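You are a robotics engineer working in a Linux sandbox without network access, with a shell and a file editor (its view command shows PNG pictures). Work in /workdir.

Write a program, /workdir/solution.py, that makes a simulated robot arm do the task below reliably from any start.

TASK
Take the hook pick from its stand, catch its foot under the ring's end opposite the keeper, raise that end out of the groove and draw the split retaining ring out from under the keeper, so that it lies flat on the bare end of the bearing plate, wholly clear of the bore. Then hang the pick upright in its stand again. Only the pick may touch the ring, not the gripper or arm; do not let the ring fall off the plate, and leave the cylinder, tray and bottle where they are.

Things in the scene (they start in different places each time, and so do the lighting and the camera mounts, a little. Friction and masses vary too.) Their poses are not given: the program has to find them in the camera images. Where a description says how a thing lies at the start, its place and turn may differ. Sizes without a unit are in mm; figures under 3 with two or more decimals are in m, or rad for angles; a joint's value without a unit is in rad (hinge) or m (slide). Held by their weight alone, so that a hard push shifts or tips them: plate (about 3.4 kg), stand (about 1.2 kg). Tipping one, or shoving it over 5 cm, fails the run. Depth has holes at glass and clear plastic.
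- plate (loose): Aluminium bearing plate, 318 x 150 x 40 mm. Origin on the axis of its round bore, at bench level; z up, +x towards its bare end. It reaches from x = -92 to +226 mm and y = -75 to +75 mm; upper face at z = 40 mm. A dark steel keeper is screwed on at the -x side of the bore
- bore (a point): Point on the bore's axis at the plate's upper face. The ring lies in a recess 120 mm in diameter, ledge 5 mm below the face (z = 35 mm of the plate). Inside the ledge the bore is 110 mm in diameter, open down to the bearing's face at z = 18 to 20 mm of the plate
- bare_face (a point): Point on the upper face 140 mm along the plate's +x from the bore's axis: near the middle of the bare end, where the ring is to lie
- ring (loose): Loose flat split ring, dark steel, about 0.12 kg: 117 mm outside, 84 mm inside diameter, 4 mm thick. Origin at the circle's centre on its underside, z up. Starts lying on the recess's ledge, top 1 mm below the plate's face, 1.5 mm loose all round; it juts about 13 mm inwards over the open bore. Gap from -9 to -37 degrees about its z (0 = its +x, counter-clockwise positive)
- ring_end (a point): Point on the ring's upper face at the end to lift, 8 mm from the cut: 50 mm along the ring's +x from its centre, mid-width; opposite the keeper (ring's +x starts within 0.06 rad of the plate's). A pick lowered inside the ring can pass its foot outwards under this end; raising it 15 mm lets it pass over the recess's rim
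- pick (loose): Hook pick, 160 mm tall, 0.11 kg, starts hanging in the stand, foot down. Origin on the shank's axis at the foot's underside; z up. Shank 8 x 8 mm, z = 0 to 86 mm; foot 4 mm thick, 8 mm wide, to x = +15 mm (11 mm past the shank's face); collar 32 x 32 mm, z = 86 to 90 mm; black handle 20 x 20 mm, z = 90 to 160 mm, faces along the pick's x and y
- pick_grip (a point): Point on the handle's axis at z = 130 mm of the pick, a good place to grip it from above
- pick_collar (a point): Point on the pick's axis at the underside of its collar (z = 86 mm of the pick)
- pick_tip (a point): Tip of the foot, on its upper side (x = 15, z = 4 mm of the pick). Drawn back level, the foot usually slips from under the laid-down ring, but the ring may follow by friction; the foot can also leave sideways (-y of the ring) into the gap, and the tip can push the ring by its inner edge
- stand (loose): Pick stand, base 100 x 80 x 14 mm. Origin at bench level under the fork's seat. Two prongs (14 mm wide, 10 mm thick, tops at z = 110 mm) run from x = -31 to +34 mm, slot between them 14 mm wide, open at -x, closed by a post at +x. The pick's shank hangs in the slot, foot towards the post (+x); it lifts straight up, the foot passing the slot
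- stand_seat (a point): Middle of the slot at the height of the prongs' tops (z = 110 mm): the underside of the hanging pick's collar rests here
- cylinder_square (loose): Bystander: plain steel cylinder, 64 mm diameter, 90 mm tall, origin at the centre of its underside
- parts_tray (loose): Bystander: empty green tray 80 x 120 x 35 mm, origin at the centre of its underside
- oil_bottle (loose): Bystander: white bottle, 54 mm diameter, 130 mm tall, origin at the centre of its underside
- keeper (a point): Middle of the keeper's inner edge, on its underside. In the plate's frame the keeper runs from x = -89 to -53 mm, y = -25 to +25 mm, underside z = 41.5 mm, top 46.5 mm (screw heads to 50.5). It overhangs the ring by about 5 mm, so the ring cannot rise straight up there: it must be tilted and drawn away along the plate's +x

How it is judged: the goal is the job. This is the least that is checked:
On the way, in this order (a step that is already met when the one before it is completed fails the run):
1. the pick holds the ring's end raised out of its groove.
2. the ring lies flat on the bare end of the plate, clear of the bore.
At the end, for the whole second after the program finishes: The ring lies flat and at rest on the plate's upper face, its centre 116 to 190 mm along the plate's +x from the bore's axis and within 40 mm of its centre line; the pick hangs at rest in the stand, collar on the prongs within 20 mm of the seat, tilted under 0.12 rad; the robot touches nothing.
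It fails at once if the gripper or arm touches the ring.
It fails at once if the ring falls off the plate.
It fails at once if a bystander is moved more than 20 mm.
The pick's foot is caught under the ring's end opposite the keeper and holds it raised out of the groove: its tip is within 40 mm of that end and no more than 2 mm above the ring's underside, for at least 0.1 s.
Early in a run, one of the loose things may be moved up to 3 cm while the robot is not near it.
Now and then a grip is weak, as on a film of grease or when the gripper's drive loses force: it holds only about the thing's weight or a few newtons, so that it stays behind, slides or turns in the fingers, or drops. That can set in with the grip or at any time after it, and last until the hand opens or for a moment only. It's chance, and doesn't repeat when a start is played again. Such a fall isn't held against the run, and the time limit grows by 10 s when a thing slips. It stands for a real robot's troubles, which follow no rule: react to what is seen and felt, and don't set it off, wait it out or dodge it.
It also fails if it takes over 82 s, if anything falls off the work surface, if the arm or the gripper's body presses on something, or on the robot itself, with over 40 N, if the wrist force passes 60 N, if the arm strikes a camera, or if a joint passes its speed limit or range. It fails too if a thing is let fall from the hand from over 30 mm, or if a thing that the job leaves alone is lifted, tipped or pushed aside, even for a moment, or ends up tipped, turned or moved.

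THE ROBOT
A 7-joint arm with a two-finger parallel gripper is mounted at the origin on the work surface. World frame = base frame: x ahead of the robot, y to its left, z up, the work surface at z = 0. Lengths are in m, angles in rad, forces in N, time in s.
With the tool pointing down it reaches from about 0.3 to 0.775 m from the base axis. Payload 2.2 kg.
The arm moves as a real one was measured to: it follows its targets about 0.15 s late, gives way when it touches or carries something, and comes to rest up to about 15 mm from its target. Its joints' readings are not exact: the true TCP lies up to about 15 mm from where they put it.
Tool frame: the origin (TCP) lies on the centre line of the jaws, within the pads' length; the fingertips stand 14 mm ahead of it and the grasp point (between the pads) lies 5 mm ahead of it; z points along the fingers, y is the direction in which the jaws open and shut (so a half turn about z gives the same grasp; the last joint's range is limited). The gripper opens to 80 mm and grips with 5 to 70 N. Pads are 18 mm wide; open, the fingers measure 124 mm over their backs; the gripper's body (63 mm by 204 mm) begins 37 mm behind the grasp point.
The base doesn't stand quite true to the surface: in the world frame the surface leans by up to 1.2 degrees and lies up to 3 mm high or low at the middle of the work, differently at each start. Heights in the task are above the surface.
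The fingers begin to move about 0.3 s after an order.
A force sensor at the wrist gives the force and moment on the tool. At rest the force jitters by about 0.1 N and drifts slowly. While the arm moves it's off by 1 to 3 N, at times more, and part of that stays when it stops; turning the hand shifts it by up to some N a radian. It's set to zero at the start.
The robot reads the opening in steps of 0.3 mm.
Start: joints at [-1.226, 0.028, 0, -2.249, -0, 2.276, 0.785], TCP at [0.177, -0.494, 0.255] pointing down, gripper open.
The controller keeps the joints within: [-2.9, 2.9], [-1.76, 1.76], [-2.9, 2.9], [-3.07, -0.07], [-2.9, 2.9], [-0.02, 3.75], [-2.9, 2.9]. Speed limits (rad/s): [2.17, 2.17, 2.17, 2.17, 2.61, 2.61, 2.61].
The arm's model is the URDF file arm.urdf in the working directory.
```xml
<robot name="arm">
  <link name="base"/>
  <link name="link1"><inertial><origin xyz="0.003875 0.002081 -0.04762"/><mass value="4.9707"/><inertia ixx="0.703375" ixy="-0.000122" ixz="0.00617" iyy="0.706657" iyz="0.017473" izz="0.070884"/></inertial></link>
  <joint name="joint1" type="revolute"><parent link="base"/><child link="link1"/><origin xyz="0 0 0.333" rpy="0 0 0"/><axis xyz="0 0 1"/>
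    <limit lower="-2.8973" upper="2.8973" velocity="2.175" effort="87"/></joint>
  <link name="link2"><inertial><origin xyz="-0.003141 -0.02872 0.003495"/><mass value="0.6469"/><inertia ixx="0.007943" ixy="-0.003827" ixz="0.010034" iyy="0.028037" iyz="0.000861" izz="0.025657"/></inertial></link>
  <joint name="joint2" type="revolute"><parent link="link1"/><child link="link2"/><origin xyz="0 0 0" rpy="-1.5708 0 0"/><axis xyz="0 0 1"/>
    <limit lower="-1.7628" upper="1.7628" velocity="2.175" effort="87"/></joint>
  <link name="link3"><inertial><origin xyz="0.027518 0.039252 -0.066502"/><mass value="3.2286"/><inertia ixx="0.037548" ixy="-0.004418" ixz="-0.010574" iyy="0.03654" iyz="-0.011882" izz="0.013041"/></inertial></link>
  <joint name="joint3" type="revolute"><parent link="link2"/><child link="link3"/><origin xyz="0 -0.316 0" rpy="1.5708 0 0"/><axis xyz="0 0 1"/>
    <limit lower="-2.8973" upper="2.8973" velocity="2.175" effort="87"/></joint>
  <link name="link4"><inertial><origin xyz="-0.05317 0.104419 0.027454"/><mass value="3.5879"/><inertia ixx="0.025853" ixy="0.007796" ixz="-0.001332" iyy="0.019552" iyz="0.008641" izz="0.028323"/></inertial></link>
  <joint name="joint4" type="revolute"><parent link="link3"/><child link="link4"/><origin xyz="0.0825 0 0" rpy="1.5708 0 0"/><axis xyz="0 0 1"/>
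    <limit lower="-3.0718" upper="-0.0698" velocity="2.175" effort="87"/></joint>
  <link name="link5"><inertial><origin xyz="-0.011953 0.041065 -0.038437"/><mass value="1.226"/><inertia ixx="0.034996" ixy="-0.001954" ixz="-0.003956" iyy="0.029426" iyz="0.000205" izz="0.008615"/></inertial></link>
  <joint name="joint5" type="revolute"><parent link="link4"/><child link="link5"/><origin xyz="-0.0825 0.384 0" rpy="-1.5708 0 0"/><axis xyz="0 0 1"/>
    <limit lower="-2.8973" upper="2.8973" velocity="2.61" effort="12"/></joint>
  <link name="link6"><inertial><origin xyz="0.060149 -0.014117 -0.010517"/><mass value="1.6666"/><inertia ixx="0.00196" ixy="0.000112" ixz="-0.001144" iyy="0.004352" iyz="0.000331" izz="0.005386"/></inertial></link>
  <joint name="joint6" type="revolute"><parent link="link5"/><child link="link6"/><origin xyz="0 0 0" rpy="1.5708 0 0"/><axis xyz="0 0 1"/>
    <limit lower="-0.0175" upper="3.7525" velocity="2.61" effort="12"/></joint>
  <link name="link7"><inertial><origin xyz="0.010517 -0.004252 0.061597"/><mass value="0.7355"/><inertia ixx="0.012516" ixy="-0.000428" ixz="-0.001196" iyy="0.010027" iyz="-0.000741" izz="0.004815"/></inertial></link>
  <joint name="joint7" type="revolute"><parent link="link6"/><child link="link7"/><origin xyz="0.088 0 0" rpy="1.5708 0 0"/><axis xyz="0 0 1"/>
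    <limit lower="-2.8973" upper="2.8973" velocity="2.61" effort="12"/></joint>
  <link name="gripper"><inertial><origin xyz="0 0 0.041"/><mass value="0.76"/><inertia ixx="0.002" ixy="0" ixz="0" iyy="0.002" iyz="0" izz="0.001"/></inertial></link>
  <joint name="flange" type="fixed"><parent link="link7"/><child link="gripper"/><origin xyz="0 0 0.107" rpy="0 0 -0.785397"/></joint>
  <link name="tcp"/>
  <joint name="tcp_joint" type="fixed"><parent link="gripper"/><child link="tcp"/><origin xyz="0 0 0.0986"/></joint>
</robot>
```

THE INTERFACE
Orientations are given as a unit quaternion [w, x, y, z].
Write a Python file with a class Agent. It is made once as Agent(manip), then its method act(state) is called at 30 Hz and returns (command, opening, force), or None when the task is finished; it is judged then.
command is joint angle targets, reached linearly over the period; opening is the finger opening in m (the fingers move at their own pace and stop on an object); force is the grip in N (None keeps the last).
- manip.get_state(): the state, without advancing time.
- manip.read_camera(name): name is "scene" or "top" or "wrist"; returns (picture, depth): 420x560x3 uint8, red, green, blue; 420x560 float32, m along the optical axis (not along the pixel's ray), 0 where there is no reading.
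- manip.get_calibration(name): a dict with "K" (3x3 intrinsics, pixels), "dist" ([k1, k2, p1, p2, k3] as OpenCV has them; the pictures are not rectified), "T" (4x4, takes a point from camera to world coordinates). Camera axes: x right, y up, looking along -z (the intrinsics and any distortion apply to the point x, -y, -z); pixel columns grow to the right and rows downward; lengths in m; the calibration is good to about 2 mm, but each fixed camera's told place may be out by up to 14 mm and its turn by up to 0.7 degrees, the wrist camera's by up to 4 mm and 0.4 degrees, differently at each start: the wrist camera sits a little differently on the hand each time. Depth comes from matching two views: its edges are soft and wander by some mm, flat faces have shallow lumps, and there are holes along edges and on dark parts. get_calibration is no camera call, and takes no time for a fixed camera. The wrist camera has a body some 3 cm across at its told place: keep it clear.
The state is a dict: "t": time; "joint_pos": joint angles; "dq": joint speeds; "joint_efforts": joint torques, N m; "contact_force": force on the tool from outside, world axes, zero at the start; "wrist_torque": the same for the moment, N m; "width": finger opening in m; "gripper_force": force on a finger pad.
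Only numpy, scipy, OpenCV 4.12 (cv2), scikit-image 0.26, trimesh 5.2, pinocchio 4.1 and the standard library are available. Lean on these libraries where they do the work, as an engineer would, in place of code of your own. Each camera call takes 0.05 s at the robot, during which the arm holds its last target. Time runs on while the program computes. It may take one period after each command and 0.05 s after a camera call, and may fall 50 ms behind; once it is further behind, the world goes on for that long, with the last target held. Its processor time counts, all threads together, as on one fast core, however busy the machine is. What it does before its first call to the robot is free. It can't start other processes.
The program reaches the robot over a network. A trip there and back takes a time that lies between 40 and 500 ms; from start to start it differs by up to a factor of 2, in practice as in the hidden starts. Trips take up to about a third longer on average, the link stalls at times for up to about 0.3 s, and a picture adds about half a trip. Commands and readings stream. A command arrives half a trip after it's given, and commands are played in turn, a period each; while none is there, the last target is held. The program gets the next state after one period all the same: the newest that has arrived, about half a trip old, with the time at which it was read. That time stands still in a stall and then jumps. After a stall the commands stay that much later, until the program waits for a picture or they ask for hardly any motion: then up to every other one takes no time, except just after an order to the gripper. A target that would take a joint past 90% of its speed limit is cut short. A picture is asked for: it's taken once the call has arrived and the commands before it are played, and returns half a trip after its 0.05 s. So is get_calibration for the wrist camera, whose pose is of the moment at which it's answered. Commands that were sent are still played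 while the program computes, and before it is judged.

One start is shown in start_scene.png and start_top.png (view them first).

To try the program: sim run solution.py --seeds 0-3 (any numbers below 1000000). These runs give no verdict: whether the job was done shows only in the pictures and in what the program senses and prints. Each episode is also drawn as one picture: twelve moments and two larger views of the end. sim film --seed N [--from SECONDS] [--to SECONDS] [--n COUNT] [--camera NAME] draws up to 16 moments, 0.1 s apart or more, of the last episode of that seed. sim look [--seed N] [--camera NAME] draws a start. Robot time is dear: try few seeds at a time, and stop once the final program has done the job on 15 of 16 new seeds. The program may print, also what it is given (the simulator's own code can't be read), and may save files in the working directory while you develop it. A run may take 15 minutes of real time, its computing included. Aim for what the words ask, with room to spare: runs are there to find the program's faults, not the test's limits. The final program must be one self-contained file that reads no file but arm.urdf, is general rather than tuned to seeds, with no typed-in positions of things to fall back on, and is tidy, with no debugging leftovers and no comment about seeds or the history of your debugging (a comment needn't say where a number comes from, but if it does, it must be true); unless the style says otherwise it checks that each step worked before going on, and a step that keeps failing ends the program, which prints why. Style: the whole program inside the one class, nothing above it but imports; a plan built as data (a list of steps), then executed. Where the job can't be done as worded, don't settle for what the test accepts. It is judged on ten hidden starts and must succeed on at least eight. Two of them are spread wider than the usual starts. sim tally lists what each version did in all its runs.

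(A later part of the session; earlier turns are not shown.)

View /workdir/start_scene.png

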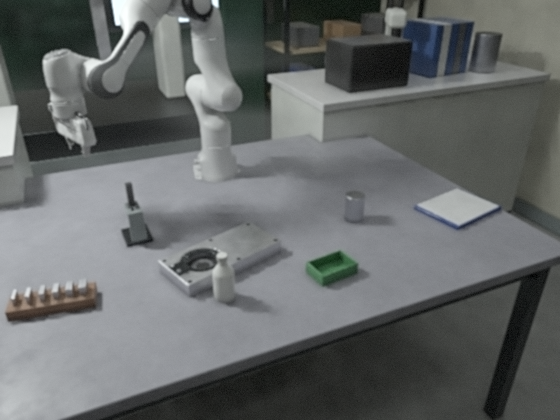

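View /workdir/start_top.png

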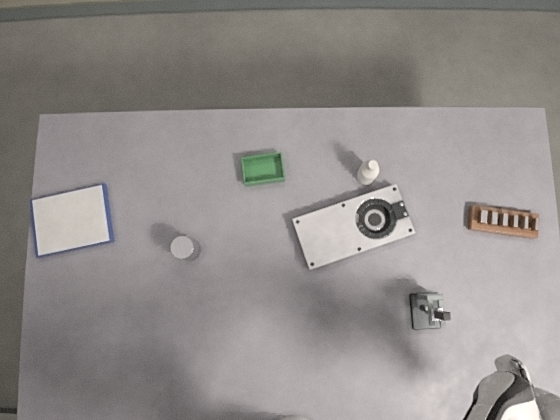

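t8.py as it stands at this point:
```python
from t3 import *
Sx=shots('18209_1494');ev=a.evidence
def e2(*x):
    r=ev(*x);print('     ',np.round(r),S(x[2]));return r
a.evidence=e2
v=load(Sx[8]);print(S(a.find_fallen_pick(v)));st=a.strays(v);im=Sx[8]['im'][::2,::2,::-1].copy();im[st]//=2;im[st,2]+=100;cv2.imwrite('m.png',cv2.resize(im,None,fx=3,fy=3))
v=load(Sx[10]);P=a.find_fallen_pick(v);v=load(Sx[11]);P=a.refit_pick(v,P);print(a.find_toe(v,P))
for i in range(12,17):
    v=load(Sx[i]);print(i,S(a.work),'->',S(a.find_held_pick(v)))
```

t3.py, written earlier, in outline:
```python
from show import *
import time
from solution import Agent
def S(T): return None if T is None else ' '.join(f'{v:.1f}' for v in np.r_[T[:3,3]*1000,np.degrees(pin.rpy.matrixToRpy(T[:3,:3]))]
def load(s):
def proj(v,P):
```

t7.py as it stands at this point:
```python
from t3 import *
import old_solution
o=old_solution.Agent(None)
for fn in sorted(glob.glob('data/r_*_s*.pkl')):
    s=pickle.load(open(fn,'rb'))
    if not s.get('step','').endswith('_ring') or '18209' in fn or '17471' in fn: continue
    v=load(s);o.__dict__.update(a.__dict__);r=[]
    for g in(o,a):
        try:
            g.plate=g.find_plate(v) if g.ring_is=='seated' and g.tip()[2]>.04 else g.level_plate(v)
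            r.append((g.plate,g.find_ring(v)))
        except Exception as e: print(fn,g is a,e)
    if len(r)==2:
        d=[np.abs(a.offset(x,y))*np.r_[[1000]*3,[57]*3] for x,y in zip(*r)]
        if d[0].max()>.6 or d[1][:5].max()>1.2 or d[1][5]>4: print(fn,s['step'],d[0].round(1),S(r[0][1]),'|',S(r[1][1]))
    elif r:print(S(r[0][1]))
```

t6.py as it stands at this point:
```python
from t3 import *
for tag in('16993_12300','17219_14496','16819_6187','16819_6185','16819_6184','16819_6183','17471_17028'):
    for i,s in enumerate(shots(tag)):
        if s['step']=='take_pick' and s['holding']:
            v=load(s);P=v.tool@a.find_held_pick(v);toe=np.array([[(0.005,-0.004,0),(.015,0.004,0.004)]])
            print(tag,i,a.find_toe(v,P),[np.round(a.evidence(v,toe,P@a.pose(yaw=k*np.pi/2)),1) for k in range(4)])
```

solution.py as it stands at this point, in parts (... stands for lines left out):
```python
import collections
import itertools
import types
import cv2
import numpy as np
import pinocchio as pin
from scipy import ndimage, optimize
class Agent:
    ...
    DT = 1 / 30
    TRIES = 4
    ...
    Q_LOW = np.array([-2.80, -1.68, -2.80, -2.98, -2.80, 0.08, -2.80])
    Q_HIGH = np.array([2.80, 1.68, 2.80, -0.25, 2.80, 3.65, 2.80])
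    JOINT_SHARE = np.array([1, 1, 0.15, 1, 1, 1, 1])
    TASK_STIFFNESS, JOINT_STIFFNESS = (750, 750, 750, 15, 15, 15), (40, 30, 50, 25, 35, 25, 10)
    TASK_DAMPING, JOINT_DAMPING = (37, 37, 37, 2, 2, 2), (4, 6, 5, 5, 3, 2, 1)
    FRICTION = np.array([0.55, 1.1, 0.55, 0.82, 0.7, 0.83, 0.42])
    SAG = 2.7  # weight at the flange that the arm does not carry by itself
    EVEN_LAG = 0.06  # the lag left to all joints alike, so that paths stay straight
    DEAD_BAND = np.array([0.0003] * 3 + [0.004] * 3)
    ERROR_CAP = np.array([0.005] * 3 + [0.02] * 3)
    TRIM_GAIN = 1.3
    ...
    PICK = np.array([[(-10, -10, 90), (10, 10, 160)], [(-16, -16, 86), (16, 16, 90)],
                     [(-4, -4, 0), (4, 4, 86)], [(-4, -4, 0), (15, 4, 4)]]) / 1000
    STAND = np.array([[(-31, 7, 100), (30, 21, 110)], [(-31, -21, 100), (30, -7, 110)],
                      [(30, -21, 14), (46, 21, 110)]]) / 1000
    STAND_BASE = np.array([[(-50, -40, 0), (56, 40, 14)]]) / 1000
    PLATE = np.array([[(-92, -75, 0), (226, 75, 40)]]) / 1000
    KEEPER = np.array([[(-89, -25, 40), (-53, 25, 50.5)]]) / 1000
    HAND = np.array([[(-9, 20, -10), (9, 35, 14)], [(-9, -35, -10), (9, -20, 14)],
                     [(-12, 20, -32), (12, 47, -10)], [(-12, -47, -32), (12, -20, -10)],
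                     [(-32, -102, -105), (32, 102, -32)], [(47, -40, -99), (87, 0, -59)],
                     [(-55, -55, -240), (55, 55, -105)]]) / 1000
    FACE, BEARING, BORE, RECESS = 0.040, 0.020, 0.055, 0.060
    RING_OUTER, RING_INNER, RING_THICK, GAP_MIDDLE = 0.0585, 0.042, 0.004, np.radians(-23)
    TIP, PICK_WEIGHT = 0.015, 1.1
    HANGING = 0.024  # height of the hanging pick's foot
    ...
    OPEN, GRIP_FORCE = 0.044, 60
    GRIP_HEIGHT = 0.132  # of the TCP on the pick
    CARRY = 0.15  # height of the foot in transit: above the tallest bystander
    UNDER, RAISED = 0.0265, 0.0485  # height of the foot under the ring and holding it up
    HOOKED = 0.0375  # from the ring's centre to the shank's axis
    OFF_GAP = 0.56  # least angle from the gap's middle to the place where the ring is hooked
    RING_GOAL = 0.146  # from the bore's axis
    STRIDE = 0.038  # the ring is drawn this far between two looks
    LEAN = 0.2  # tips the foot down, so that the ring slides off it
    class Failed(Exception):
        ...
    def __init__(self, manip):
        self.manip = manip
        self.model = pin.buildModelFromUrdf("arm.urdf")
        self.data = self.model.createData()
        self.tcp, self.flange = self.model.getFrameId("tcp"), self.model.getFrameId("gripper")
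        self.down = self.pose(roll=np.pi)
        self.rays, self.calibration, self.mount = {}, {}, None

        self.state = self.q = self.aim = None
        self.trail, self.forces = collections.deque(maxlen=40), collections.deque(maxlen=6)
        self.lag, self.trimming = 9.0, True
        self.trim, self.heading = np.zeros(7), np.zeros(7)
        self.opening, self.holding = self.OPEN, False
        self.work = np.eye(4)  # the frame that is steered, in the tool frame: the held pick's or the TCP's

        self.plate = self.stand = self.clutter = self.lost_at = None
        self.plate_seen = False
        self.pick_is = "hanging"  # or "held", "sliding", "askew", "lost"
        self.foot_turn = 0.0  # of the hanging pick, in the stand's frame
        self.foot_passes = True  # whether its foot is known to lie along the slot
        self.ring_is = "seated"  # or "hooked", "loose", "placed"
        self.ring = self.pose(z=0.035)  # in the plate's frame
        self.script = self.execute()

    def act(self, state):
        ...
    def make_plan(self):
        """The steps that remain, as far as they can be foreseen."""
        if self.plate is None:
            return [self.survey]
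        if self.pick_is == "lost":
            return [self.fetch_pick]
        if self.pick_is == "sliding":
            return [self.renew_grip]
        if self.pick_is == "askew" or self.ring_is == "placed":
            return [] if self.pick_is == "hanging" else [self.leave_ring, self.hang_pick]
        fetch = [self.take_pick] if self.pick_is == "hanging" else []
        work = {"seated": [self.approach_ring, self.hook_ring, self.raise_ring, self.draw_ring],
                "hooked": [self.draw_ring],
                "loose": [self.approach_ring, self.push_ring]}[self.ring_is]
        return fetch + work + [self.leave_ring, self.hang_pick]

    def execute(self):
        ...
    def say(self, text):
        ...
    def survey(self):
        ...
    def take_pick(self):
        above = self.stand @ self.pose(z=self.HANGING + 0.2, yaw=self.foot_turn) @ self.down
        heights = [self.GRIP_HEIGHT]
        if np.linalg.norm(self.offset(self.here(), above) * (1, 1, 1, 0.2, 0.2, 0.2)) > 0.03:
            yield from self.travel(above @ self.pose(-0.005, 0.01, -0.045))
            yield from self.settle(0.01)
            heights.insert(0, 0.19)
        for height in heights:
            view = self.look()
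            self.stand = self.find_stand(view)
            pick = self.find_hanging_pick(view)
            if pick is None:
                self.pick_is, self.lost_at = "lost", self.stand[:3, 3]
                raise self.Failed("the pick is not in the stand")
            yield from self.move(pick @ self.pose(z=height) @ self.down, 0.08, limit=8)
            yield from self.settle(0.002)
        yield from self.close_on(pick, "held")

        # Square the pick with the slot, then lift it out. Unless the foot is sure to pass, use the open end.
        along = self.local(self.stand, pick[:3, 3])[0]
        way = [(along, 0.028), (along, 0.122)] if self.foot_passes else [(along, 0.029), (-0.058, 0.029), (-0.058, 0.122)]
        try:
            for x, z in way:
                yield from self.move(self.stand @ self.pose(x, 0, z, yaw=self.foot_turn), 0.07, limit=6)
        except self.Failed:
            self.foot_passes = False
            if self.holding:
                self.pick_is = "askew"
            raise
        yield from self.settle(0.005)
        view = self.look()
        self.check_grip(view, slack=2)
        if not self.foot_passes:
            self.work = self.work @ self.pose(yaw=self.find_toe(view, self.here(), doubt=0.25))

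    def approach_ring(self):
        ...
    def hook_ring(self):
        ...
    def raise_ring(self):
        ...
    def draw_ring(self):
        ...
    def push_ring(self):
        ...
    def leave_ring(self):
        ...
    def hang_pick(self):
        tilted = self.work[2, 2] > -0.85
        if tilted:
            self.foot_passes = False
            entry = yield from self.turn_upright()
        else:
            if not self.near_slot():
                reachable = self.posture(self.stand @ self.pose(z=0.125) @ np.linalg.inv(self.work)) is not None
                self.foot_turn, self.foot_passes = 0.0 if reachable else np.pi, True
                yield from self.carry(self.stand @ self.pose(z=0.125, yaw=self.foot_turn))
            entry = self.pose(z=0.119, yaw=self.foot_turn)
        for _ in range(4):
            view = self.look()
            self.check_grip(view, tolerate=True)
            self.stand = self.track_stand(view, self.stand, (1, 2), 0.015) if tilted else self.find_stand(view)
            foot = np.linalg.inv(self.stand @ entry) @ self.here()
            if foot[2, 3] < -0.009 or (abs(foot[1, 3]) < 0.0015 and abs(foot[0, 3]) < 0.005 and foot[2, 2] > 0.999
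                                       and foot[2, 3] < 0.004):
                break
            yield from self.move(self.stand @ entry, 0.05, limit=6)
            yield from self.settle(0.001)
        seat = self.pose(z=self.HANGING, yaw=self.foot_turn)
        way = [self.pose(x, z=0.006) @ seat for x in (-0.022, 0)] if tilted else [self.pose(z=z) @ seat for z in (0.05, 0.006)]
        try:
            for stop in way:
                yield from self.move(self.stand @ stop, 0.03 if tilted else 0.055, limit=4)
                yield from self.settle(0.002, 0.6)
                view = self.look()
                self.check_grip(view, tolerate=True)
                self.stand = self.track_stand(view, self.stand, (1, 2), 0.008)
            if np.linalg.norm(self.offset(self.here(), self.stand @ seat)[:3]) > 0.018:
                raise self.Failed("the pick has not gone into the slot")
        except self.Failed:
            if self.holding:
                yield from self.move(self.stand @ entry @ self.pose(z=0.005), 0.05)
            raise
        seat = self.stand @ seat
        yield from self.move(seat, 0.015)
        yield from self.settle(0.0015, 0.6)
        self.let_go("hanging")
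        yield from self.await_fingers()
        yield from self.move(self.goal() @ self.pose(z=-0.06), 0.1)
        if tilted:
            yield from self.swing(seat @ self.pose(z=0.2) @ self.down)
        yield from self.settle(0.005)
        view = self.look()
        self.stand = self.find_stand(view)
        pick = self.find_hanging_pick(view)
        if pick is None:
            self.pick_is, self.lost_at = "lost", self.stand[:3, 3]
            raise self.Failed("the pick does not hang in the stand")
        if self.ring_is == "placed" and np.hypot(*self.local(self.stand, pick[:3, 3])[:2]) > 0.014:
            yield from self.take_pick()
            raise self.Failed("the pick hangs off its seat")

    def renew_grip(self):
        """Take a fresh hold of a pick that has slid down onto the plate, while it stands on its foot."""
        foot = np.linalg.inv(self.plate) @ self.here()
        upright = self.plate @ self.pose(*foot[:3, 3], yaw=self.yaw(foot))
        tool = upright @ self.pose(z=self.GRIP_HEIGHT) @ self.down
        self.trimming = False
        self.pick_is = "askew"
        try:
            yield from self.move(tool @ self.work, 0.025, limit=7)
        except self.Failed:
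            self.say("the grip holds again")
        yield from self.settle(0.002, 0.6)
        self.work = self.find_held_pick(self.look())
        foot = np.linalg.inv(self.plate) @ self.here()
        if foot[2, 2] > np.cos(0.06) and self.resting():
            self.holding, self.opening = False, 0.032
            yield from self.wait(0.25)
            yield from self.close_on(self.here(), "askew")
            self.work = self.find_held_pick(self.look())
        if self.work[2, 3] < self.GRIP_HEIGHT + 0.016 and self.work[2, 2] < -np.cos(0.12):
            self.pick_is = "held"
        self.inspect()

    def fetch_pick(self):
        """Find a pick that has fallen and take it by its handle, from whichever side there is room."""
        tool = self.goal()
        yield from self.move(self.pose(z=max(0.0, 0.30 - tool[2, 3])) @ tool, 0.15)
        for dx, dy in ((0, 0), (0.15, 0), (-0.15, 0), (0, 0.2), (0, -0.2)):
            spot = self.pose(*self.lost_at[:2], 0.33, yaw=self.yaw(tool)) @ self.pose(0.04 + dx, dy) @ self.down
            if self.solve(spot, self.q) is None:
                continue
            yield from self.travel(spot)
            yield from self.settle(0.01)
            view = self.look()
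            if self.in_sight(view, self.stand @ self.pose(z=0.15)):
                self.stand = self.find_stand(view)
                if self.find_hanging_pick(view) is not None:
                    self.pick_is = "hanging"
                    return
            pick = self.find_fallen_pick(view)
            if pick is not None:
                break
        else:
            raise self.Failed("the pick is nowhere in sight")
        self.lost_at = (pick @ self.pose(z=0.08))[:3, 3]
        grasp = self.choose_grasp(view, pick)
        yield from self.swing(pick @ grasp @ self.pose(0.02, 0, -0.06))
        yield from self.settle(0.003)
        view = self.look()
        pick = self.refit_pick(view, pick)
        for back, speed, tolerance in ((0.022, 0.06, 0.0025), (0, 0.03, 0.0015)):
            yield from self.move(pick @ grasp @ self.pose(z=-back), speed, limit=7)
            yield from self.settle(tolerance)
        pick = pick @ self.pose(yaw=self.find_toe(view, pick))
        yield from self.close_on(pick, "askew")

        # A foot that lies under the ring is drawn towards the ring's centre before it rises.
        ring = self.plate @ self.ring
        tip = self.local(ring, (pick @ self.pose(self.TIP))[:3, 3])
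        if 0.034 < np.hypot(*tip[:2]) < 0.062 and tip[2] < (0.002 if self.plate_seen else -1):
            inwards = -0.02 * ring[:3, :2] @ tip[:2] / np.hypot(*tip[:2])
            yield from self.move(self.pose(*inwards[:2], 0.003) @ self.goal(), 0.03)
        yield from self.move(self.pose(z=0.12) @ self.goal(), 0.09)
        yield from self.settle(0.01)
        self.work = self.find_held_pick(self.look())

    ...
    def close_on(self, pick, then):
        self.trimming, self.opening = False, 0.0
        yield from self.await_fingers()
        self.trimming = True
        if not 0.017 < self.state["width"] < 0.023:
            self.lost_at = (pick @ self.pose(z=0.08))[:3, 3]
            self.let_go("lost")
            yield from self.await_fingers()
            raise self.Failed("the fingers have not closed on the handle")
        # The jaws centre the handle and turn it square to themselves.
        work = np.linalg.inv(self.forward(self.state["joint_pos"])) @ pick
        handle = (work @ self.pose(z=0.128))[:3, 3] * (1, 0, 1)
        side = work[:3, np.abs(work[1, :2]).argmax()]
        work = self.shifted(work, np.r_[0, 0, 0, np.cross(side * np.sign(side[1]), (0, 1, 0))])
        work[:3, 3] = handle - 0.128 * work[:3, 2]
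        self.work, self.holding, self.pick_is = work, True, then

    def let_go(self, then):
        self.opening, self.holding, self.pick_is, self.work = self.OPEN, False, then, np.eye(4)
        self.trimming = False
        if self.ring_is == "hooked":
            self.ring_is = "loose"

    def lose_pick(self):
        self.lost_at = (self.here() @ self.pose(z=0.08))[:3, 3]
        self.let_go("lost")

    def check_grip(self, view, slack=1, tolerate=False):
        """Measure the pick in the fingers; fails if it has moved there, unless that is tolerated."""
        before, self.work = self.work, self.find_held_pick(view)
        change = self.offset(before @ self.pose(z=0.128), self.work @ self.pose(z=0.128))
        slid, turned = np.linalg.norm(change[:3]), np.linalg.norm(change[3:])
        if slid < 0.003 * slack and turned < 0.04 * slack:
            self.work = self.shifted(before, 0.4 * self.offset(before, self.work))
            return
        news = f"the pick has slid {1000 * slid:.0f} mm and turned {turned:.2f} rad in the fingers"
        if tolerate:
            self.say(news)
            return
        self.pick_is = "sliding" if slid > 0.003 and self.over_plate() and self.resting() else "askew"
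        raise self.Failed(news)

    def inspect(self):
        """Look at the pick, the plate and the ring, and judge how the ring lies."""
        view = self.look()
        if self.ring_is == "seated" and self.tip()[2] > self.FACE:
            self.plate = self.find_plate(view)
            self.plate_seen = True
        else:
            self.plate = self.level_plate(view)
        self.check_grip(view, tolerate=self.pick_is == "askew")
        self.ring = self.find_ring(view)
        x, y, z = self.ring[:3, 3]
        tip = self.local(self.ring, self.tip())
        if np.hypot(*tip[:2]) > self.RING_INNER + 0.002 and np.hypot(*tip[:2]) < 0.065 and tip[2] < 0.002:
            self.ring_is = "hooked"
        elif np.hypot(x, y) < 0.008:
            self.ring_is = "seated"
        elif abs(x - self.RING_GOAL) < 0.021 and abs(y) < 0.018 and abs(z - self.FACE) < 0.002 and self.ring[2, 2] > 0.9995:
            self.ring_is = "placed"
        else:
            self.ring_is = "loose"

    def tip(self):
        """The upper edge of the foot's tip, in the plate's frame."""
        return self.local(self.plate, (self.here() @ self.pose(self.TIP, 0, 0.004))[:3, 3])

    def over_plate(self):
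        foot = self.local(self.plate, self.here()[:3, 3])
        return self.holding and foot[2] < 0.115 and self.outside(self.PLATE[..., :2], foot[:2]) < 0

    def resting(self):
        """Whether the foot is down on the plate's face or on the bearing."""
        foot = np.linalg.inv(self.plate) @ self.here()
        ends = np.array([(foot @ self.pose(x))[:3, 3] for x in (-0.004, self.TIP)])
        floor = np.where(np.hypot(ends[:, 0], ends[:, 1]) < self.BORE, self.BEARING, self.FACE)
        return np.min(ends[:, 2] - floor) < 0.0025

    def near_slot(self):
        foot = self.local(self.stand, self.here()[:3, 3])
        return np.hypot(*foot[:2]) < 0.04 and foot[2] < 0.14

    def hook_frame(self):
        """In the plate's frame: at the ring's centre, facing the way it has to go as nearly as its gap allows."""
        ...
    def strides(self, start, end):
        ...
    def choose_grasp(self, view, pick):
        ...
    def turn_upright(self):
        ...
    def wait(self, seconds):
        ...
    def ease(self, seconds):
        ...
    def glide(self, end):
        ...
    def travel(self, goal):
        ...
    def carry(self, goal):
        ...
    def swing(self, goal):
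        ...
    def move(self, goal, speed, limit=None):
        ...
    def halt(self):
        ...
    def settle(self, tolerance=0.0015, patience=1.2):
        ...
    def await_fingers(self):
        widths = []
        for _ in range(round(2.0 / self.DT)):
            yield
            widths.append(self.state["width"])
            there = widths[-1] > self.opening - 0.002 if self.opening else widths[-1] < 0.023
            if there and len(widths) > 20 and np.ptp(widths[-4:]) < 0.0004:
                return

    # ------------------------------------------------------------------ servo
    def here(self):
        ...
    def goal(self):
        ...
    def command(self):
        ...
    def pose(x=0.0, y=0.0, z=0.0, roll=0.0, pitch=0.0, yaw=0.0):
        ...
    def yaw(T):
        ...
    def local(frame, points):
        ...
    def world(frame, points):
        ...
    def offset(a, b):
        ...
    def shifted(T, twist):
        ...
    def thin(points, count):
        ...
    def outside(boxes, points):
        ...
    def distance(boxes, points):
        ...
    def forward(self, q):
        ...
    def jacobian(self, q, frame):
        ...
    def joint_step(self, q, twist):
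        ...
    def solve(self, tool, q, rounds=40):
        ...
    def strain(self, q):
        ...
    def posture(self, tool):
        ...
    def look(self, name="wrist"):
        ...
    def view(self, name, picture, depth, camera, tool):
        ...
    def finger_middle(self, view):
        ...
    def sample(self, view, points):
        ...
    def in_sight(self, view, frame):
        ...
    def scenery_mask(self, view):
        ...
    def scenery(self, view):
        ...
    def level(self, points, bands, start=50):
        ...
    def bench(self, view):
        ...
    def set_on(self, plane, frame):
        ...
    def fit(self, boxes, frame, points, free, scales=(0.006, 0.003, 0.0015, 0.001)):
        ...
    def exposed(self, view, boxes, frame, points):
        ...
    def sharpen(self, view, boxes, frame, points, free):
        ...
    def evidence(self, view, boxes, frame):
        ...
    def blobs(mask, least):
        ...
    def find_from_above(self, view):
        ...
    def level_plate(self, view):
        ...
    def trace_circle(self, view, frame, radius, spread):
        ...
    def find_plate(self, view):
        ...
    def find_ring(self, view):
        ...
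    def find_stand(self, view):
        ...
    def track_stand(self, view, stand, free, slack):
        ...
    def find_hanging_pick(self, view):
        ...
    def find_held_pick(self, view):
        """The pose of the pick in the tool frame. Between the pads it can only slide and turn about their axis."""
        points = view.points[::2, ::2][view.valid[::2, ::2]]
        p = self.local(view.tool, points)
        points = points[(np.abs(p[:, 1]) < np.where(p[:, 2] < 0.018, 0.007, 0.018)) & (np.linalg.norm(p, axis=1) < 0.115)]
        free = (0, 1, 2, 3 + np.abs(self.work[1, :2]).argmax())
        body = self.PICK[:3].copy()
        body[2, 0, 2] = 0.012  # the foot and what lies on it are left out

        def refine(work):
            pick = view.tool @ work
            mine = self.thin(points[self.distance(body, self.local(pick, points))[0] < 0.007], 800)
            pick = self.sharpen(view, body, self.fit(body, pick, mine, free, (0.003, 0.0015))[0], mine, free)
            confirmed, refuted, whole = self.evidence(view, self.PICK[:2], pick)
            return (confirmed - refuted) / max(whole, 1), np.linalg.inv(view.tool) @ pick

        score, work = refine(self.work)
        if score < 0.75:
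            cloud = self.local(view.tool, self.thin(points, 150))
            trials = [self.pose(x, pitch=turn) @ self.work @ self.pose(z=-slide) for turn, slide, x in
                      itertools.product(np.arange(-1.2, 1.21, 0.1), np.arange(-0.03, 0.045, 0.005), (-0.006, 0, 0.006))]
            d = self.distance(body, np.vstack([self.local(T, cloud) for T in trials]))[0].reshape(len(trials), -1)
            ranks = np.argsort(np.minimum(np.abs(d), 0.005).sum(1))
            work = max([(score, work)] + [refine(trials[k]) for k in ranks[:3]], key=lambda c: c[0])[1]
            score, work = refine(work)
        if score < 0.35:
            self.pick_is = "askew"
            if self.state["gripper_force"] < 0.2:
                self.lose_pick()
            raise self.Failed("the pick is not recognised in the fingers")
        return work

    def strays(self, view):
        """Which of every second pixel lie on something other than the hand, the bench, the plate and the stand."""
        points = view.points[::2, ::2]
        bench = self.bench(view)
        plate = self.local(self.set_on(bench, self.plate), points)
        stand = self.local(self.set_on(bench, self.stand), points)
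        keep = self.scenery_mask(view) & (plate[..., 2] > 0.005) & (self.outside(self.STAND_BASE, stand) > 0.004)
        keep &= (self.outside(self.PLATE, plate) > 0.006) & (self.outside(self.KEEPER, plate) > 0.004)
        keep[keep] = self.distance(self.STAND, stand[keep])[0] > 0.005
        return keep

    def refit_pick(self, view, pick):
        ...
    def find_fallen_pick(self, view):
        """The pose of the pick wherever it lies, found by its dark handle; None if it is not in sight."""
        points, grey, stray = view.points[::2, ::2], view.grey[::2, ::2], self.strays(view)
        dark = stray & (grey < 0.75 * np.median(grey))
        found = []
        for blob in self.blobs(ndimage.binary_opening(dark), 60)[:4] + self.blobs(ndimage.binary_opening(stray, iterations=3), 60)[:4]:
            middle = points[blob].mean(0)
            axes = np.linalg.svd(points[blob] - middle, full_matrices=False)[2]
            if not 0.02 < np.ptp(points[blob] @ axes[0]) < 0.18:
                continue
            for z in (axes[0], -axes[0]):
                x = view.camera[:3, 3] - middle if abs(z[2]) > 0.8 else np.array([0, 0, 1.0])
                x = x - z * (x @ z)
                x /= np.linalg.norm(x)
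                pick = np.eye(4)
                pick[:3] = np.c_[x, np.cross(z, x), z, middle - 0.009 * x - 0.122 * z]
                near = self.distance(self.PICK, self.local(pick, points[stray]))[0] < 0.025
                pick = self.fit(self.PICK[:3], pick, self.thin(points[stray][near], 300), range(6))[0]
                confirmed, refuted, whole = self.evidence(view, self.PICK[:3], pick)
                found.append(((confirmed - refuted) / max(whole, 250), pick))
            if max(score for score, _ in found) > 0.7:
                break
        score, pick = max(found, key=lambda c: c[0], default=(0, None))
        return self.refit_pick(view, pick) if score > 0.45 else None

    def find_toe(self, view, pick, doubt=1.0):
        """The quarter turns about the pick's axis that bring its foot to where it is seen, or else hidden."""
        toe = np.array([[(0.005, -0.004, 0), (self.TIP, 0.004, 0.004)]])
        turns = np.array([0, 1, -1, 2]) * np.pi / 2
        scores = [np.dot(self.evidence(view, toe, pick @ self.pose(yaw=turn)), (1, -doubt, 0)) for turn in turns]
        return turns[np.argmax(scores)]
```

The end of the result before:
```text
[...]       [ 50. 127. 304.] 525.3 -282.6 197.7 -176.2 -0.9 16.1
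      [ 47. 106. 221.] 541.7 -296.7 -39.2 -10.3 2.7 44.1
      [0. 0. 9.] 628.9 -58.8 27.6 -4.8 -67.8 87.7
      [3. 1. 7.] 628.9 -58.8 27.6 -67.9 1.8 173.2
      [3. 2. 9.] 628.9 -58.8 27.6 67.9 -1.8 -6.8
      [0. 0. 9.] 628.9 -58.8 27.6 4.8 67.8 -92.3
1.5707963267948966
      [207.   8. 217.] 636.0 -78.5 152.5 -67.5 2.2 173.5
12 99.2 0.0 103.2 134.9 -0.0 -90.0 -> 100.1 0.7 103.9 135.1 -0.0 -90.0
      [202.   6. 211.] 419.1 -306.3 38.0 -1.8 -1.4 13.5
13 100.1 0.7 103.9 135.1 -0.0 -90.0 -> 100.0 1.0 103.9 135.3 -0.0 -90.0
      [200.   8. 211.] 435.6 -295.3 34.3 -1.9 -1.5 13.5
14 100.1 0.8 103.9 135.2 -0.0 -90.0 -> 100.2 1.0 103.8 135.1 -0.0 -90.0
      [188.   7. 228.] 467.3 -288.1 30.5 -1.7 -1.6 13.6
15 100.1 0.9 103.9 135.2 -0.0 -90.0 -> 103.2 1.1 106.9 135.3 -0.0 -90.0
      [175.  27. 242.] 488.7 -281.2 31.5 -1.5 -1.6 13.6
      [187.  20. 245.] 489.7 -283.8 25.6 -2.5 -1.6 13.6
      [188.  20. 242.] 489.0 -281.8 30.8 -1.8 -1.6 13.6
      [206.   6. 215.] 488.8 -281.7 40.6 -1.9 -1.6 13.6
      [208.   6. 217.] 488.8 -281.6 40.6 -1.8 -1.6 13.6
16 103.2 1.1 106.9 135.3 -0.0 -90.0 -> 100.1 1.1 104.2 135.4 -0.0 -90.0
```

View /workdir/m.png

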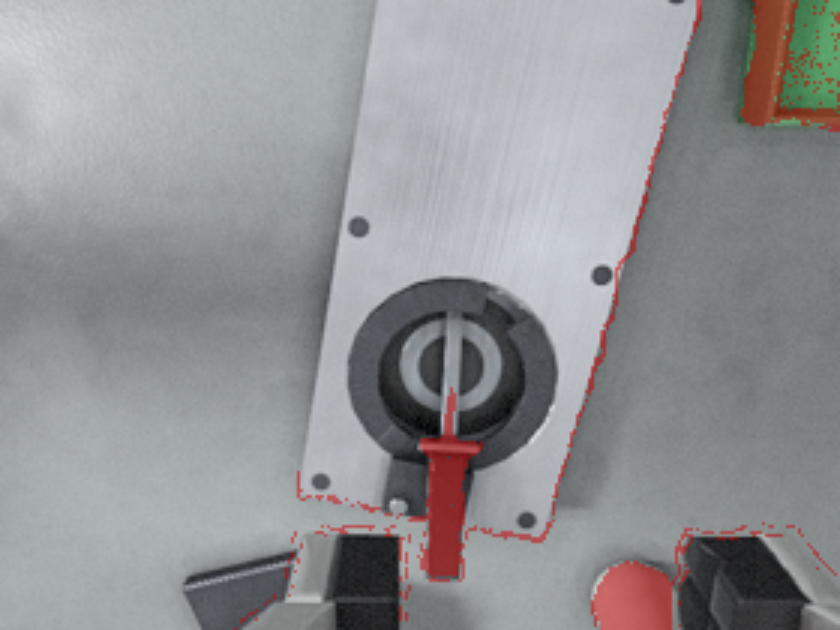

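```bash
cd /workdir; python3 - <<'E'
s=open('solution.py').read()
def rep(a,b):
    global s
    assert s.count(a)==1,(s.count(a),a)
    s=s.replace(a,b)
def between(a,b,new):
    global s
    i=s.index(a);j=s.index(b,i) if b else len(s);s=s[:i]+new+s[j:]
between('    def find_toe',None,'''    def find_toe(self, view, pick, need):
        """The turn about the pick's axis that brings its foot to where enough of it is seen, or else to where it is hidden."""
        toe = np.array([[(0.005, -0.004, 0), (self.TIP, 0.004, 0.004)]])
        turns = sorted(np.array([0, 1, -1, 2]) * np.pi / 2, key=lambda turn: -(pick @ self.pose(yaw=turn))[2, 0])
        confirmed, refuted, whole = np.transpose([self.evidence(view, toe, pick @ self.pose(yaw=turn)) for turn in turns])
        share = confirmed / np.maximum(whole, 3)
        return turns[share.argmax() if share.max() > need else np.round(confirmed + refuted).argmin()]
''')
rep("self.find_toe(view, self.here(), doubt=0.25)","self.find_toe(view, self.here(), 0.25)")
rep("self.find_toe(view, pick))","self.find_toe(view, pick, 0.5))")
rep('''        keep &= (self.outside(self.PLATE, plate) > 0.006) & (self.outside(self.KEEPER, plate) > 0.004)
''','''        in_bore = (np.hypot(plate[..., 0], plate[..., 1]) < 0.034) & (plate[..., 2] > self.BEARING + 0.006)
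        keep &= ((self.outside(self.PLATE, plate) > 0.006) | in_bore) & (self.outside(self.KEEPER, plate) > 0.004)
''')
rep('''                pick = self.fit(self.PICK[:3], pick, self.thin(points[stray][near], 300), range(6))[0]
''','''                mine = self.thin(points[stray][near], 300)
                pick = self.sharpen(view, self.PICK[:3], self.fit(self.PICK[:3], pick, mine, range(6))[0], mine, range(6))
''')
rep("if max(score for score, _ in found) > 0.7:","if max(score for score, _ in found) > 0.55:")
rep("if score > 0.45 else None","if score > 0.33 else None")
rep('''        free = (0, 1, 2, 3 + np.abs''','''        points = points[self.distance(self.STAND, self.local(self.stand, points))[0] > 0.002]
        free = (0, 1, 2, 3 + np.abs''')
rep("for dx, dy in ((0, 0), (0.15, 0), (-0.15, 0), (0, 0.2), (0, -0.2)):","for dx, dy in ((0, 0), (-0.14, 0), (0.14, 0), (0, 0.2), (0, -0.2)):")
rep("self.pose(0.04 + dx, dy)","self.pose(0.01 + dx, dy)")
between('    def renew_grip','    def fetch_pick','''    def renew_grip(self):
        """Stand the pick on its foot where it is, set the hand back in its place on the handle and grip afresh."""
        self.pick_is, self.renewed, self.trimming = "askew", True, False
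        foot = np.linalg.inv(self.plate) @ self.here()
        drop = self.headroom() + 0.001
        upright = self.plate @ self.pose(foot[0, 3], foot[1, 3], foot[2, 3] - drop, yaw=self.yaw(foot))
        try:
            yield from self.move(self.pose(z=-drop) @ self.here(), 0.03, limit=7)
            yield from self.move(upright @ self.pose(z=self.GRIP_HEIGHT) @ self.down @ self.work, 0.025, limit=7)
        except self.Failed:
            if not self.holding:
                raise
        yield from self.settle(0.002, 0.6)
        self.work = self.find_held_pick(self.look())
        if self.here()[2, 2] > np.cos(0.06) and self.headroom() < 0.003:
            self.holding, self.opening = False, 0.032
            yield from self.wait(0.2)
            yield from self.close_on(self.here(), "askew")
            self.work = self.find_held_pick(self.look())
        self.inspect()
        if self.work[2, 3] < self.GRIP_HEIGHT + 0.016 and self.work[2, 2] < -np.cos(0.15) and not self.grip_is_weak():
            self.pick_is = "held"

''')
between('    def check_grip','    def inspect','''    def grip_is_weak(self):
        return self.state["gripper_force"] < self.GRIP_FORCE / 4

    def check_grip(self, view, slack=1, tolerate=False):
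        """Measure the pick in the fingers; fails if it has moved there or is held weakly, unless that is tolerated."""
        before, self.work = self.work, self.find_held_pick(view)
        change = self.offset(before @ self.pose(z=0.128), self.work @ self.pose(z=0.128))
        slid, turned = np.linalg.norm(change[:3]), np.linalg.norm(change[3:])
        if slid > 0.003 * slack or turned > 0.04 * slack:
            news = f"the pick has slid {1000 * slid:.0f} mm and turned {turned:.2f} rad in the fingers"
        else:
            self.work = self.shifted(before, 0.4 * self.offset(before, self.work))
            if tolerate or not self.grip_is_weak():
                return
            news = "the grip has lost its force"
        if tolerate:
            self.say(news)
            return
        can_stand = self.over_plate() and not self.renewed and self.headroom() < 0.04
        self.pick_is = "slipping" if can_stand else "askew"
        raise self.Failed(news)

''')
s=s.replace('"sliding"','"slipping"')
between('    def resting','    def near_slot','''    def headroom(self):
        """How far the foot is above the plate's face or the bearing; infinite where it has no level place to stand."""
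        foot = np.linalg.inv(self.plate) @ self.here()
        ends = self.world(foot, np.array([(-0.004, 0, 0), (self.TIP, 0, 0)]))
        radius = np.hypot(ends[:, 0], ends[:, 1])
        if radius.max() < self.BORE + 0.001:
            return ends[:, 2].min() - self.BEARING
        return ends[:, 2].min() - self.FACE if radius.min() > self.RECESS + 0.002 else np.inf

''')
rep('''        yield from self.close_on(pick, "held")
''','''        yield from self.close_on(pick, "held")
        self.renewed = False
        if self.grip_is_weak():
            self.let_go("hanging")
            yield from self.await_fingers()
            raise self.Failed("the grip has no force")
''')
rep('''        self.plate_seen = False
''','''        self.plate_seen = False  # by the wrist camera
        self.renewed = False  # whether the grip has been renewed since the pick left the stand
''')
rep('''        self.opening, self.holding, self.pick_is, self.work = self.OPEN, False, then, np.eye(4)
        self.trimming = False
''','''        self.opening, self.holding, self.pick_is, self.work = self.OPEN, False, then, np.eye(4)
''')
rep('''        self.let_go("hanging")
        yield from self.await_fingers()
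        yield from self.move(self.goal()''','''        self.let_go("hanging")
        yield from self.await_fingers()
        yield from self.move(self.goal()''')
rep('''        widths = []
        for _ in range(round(2.0 / self.DT)):''','''        widths, self.trimming = [], False
        for _ in range(round(2.0 / self.DT)):''')
rep('''np.ptp(widths[-4:]) < 0.0004:
                return
''','''np.ptp(widths[-4:]) < 0.0004:
                break
        self.trimming = True
''')
rep('''        self.trimming, self.opening = False, 0.0
        yield from self.await_fingers()
        self.trimming = True
''','''        self.opening = 0.0
        yield from self.await_fingers()
''')
open('solution.py','w').write(s)
E
sed -i 's/a.find_toe(v,P)/a.find_toe(v,P,.5)/' t8.py; sed -i 's/a.find_toe(v,P)/a.find_toe(v,P,.25)/' t6.py; python3 t8.py; python3 t6.py | cut -c1-40
cat > t9.py <<'E'
from t3 import *
for fn in sorted(glob.glob('data/r_*_s*.pkl')):
    s=pickle.load(open(fn,'rb'))
    if s.get('step')=='fetch_pick' and not s['holding']:
        v=load(s);P=a.find_fallen_pick(v);print(fn,S(P),None if P is None else (np.round(a.evidence(v,a.PICK[:3],P)),(P@a.pose(yaw=a.find_toe(v,P,.5)))[:3,0]))
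E
python3 t9.py
```

```text
      [173. 108. 296.] 607.1 -283.7 122.1 -166.4 -68.1 68.7
      [243.  75. 345.] 635.7 -59.8 33.7 -21.0 -67.1 104.6
      [ 98. 282. 382.] 799.4 -68.0 37.2 -98.6 -85.6 4.9
      [ 95. 204. 309.] 817.3 159.5 26.6 61.9 -81.8 22.5
      [176. 112. 301.] 607.3 -282.3 118.4 -167.0 -69.6 69.5
      [230.  97. 352.] 633.4 -58.9 34.1 3.6 -69.0 79.2
      [ 92.  65. 249.] 733.8 -273.7 -57.8 2.1 -0.1 134.4
      [ 94.  59. 171.] 739.8 -264.9 173.7 -177.6 1.0 135.8
      [ 99. 282. 383.] 798.6 -68.0 37.9 -102.7 -84.5 8.6
      [ 95. 202. 308.] 817.8 159.5 26.9 61.3 -82.3 23.0
      [ 66. 226. 416.] 627.5 -12.3 -10.5 28.4 -54.1 53.6
      [ 59. 278. 449.] 618.0 -231.1 100.5 -117.0 -35.4 15.8
633.3 -59.5 33.6 7.4 -68.3 75.3
      [162. 152. 332.] 608.2 -279.5 121.5 168.7 -67.0 96.9
      [254.  69. 334.] 633.1 -59.3 30.3 -16.0 -66.9 99.8
      [0. 0. 9.] 628.9 -58.8 27.5 -4.6 -67.8 87.5
      [3. 2. 9.] 628.9 -58.8 27.5 67.9 -1.8 -6.8
      [3. 1. 7.] 628.9 -58.8 27.5 -67.9 1.8 173.2
      [0. 0. 9.] 628.9 -58.8 27.5 4.6 67.8 -92.5
0.0
      [207.   8. 217.] 636.0 -78.5 152.5 -67.5 2.2 173.5
12 99.2 0.0 103.2 134.9 -0.0 -90.0 -> 100.1 0.7 103.9 135.1 -0.0 -90.0
      [202.   6. 211.] 419.1 -306.3 38.0 -1.8 -1.4 13.5
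13 100.1 0.7 103.9 135.1 -0.0 -90.0 -> 100.0 1.0 103.9 135.3 -0.0 -90.0
      [200.   8. 211.] 435.6 -295.3 34.3 -1.9 -1.5 13.5
14 100.1 0.8 103.9 135.2 -0.0 -90.0 -> 100.2 1.0 103.8 135.1 -0.0 -90.0
      [208.   5. 215.] 467.2 -287.9 34.5 -1.8 -1.6 13.6
15 100.1 0.9 103.9 135.2 -0.0 -90.0 -> 100.3 1.1 104.1 135.2 -0.0 -90.0
      [206.   6. 215.] 488.8 -281.7 40.6 -1.9 -1.6 13.6
16 103.2 1.1 106.9 135.3 -0.0 -90.0 -> 100.2 1.1 104.2 135.3 -0.0 -90.0
16993_12300 3 0.0 [array([9.1, 0.1, 9.2]
16993_12300 16 3.141592653589793 [array(
17219_14496 3 0.0 [array([9.3, 0.3, 9.6]
17219_14496 19 0.0 [array([8. , 1.5, 9.5
16819_6187 3 0.0 [array([6.2, 3.2, 9.4])
16819_6185 3 0.0 [array([8.2, 1.3, 9.5])
16819_6184 3 0.0 [array([7.2, 2.1, 9.3])
16819_6183 3 0.0 [array([7.4, 2. , 9.4])
17471_17028 3 0.0 [array([7.1, 2.5, 9.5]
data/r_16993_12300_s04.pkl 450.9 40.2 49.7 11.7 -85.8 74.9 (array([278.,  75., 364.]), array([-0.0192, -0.0714, -0.9973]))
data/r_16993_12300_s05.pkl 442.5 40.0 43.6 -3.7 -85.0 90.8 (array([284.,   7., 296.]), array([-0.0012,  0.0866,  0.9962]))
data/r_17978_30853_s15.pkl 503.1 338.1 15.7 20.8 -82.0 -42.2 (array([287.,  76., 409.]), array([0.3672, 0.9288, 0.0493]))
data/r_17978_30853_s16.pkl 503.1 337.3 15.2 21.5 -82.2 -42.9 (array([305.,  71., 396.]), array([0.3677, 0.9286, 0.0497]))
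data/r_17978_30853_s17.pkl 503.2 337.2 15.1 18.2 -82.4 -39.4 (array([289.,  82., 394.]), array([0.3638, 0.9306, 0.0415]))
data/r_17978_30853_s18.pkl 503.0 337.1 15.1 23.6 -81.8 -45.2 (array([321.,  65., 398.]), array([0.3701, 0.9273, 0.0569]))
data/r_18209_1494_s08.pkl 633.3 -59.5 33.6 7.4 -68.3 75.3 (array([233.,  98., 357.]), array([0.094 , 0.3571, 0.9293]))
data/r_18209_1494_s09.pkl None None
data/r_18209_1494_s10.pkl 632.0 -59.2 30.2 -1.8 -67.9 84.4 (array([250.,  70., 334.]), array([0.0364, 0.3747, 0.9264]))
data/r_18209_1494_s11.pkl 628.9 -58.9 27.4 -5.2 -67.7 88.1 (array([310.,  25., 342.]), array([0.0126, 0.3785, 0.9255]))
data/r_18456_3841_s04.pkl 539.2 229.6 11.5 9.4 -73.3 63.5 (array([267.,  63., 334.]), array([0.1286, 0.2576, 0.9577]))
data/r_18456_3841_s05.pkl 533.7 232.4 8.4 -7.2 -73.1 81.3 (array([298.,  15., 318.]), array([0.0438, 0.288 , 0.9566]))
```

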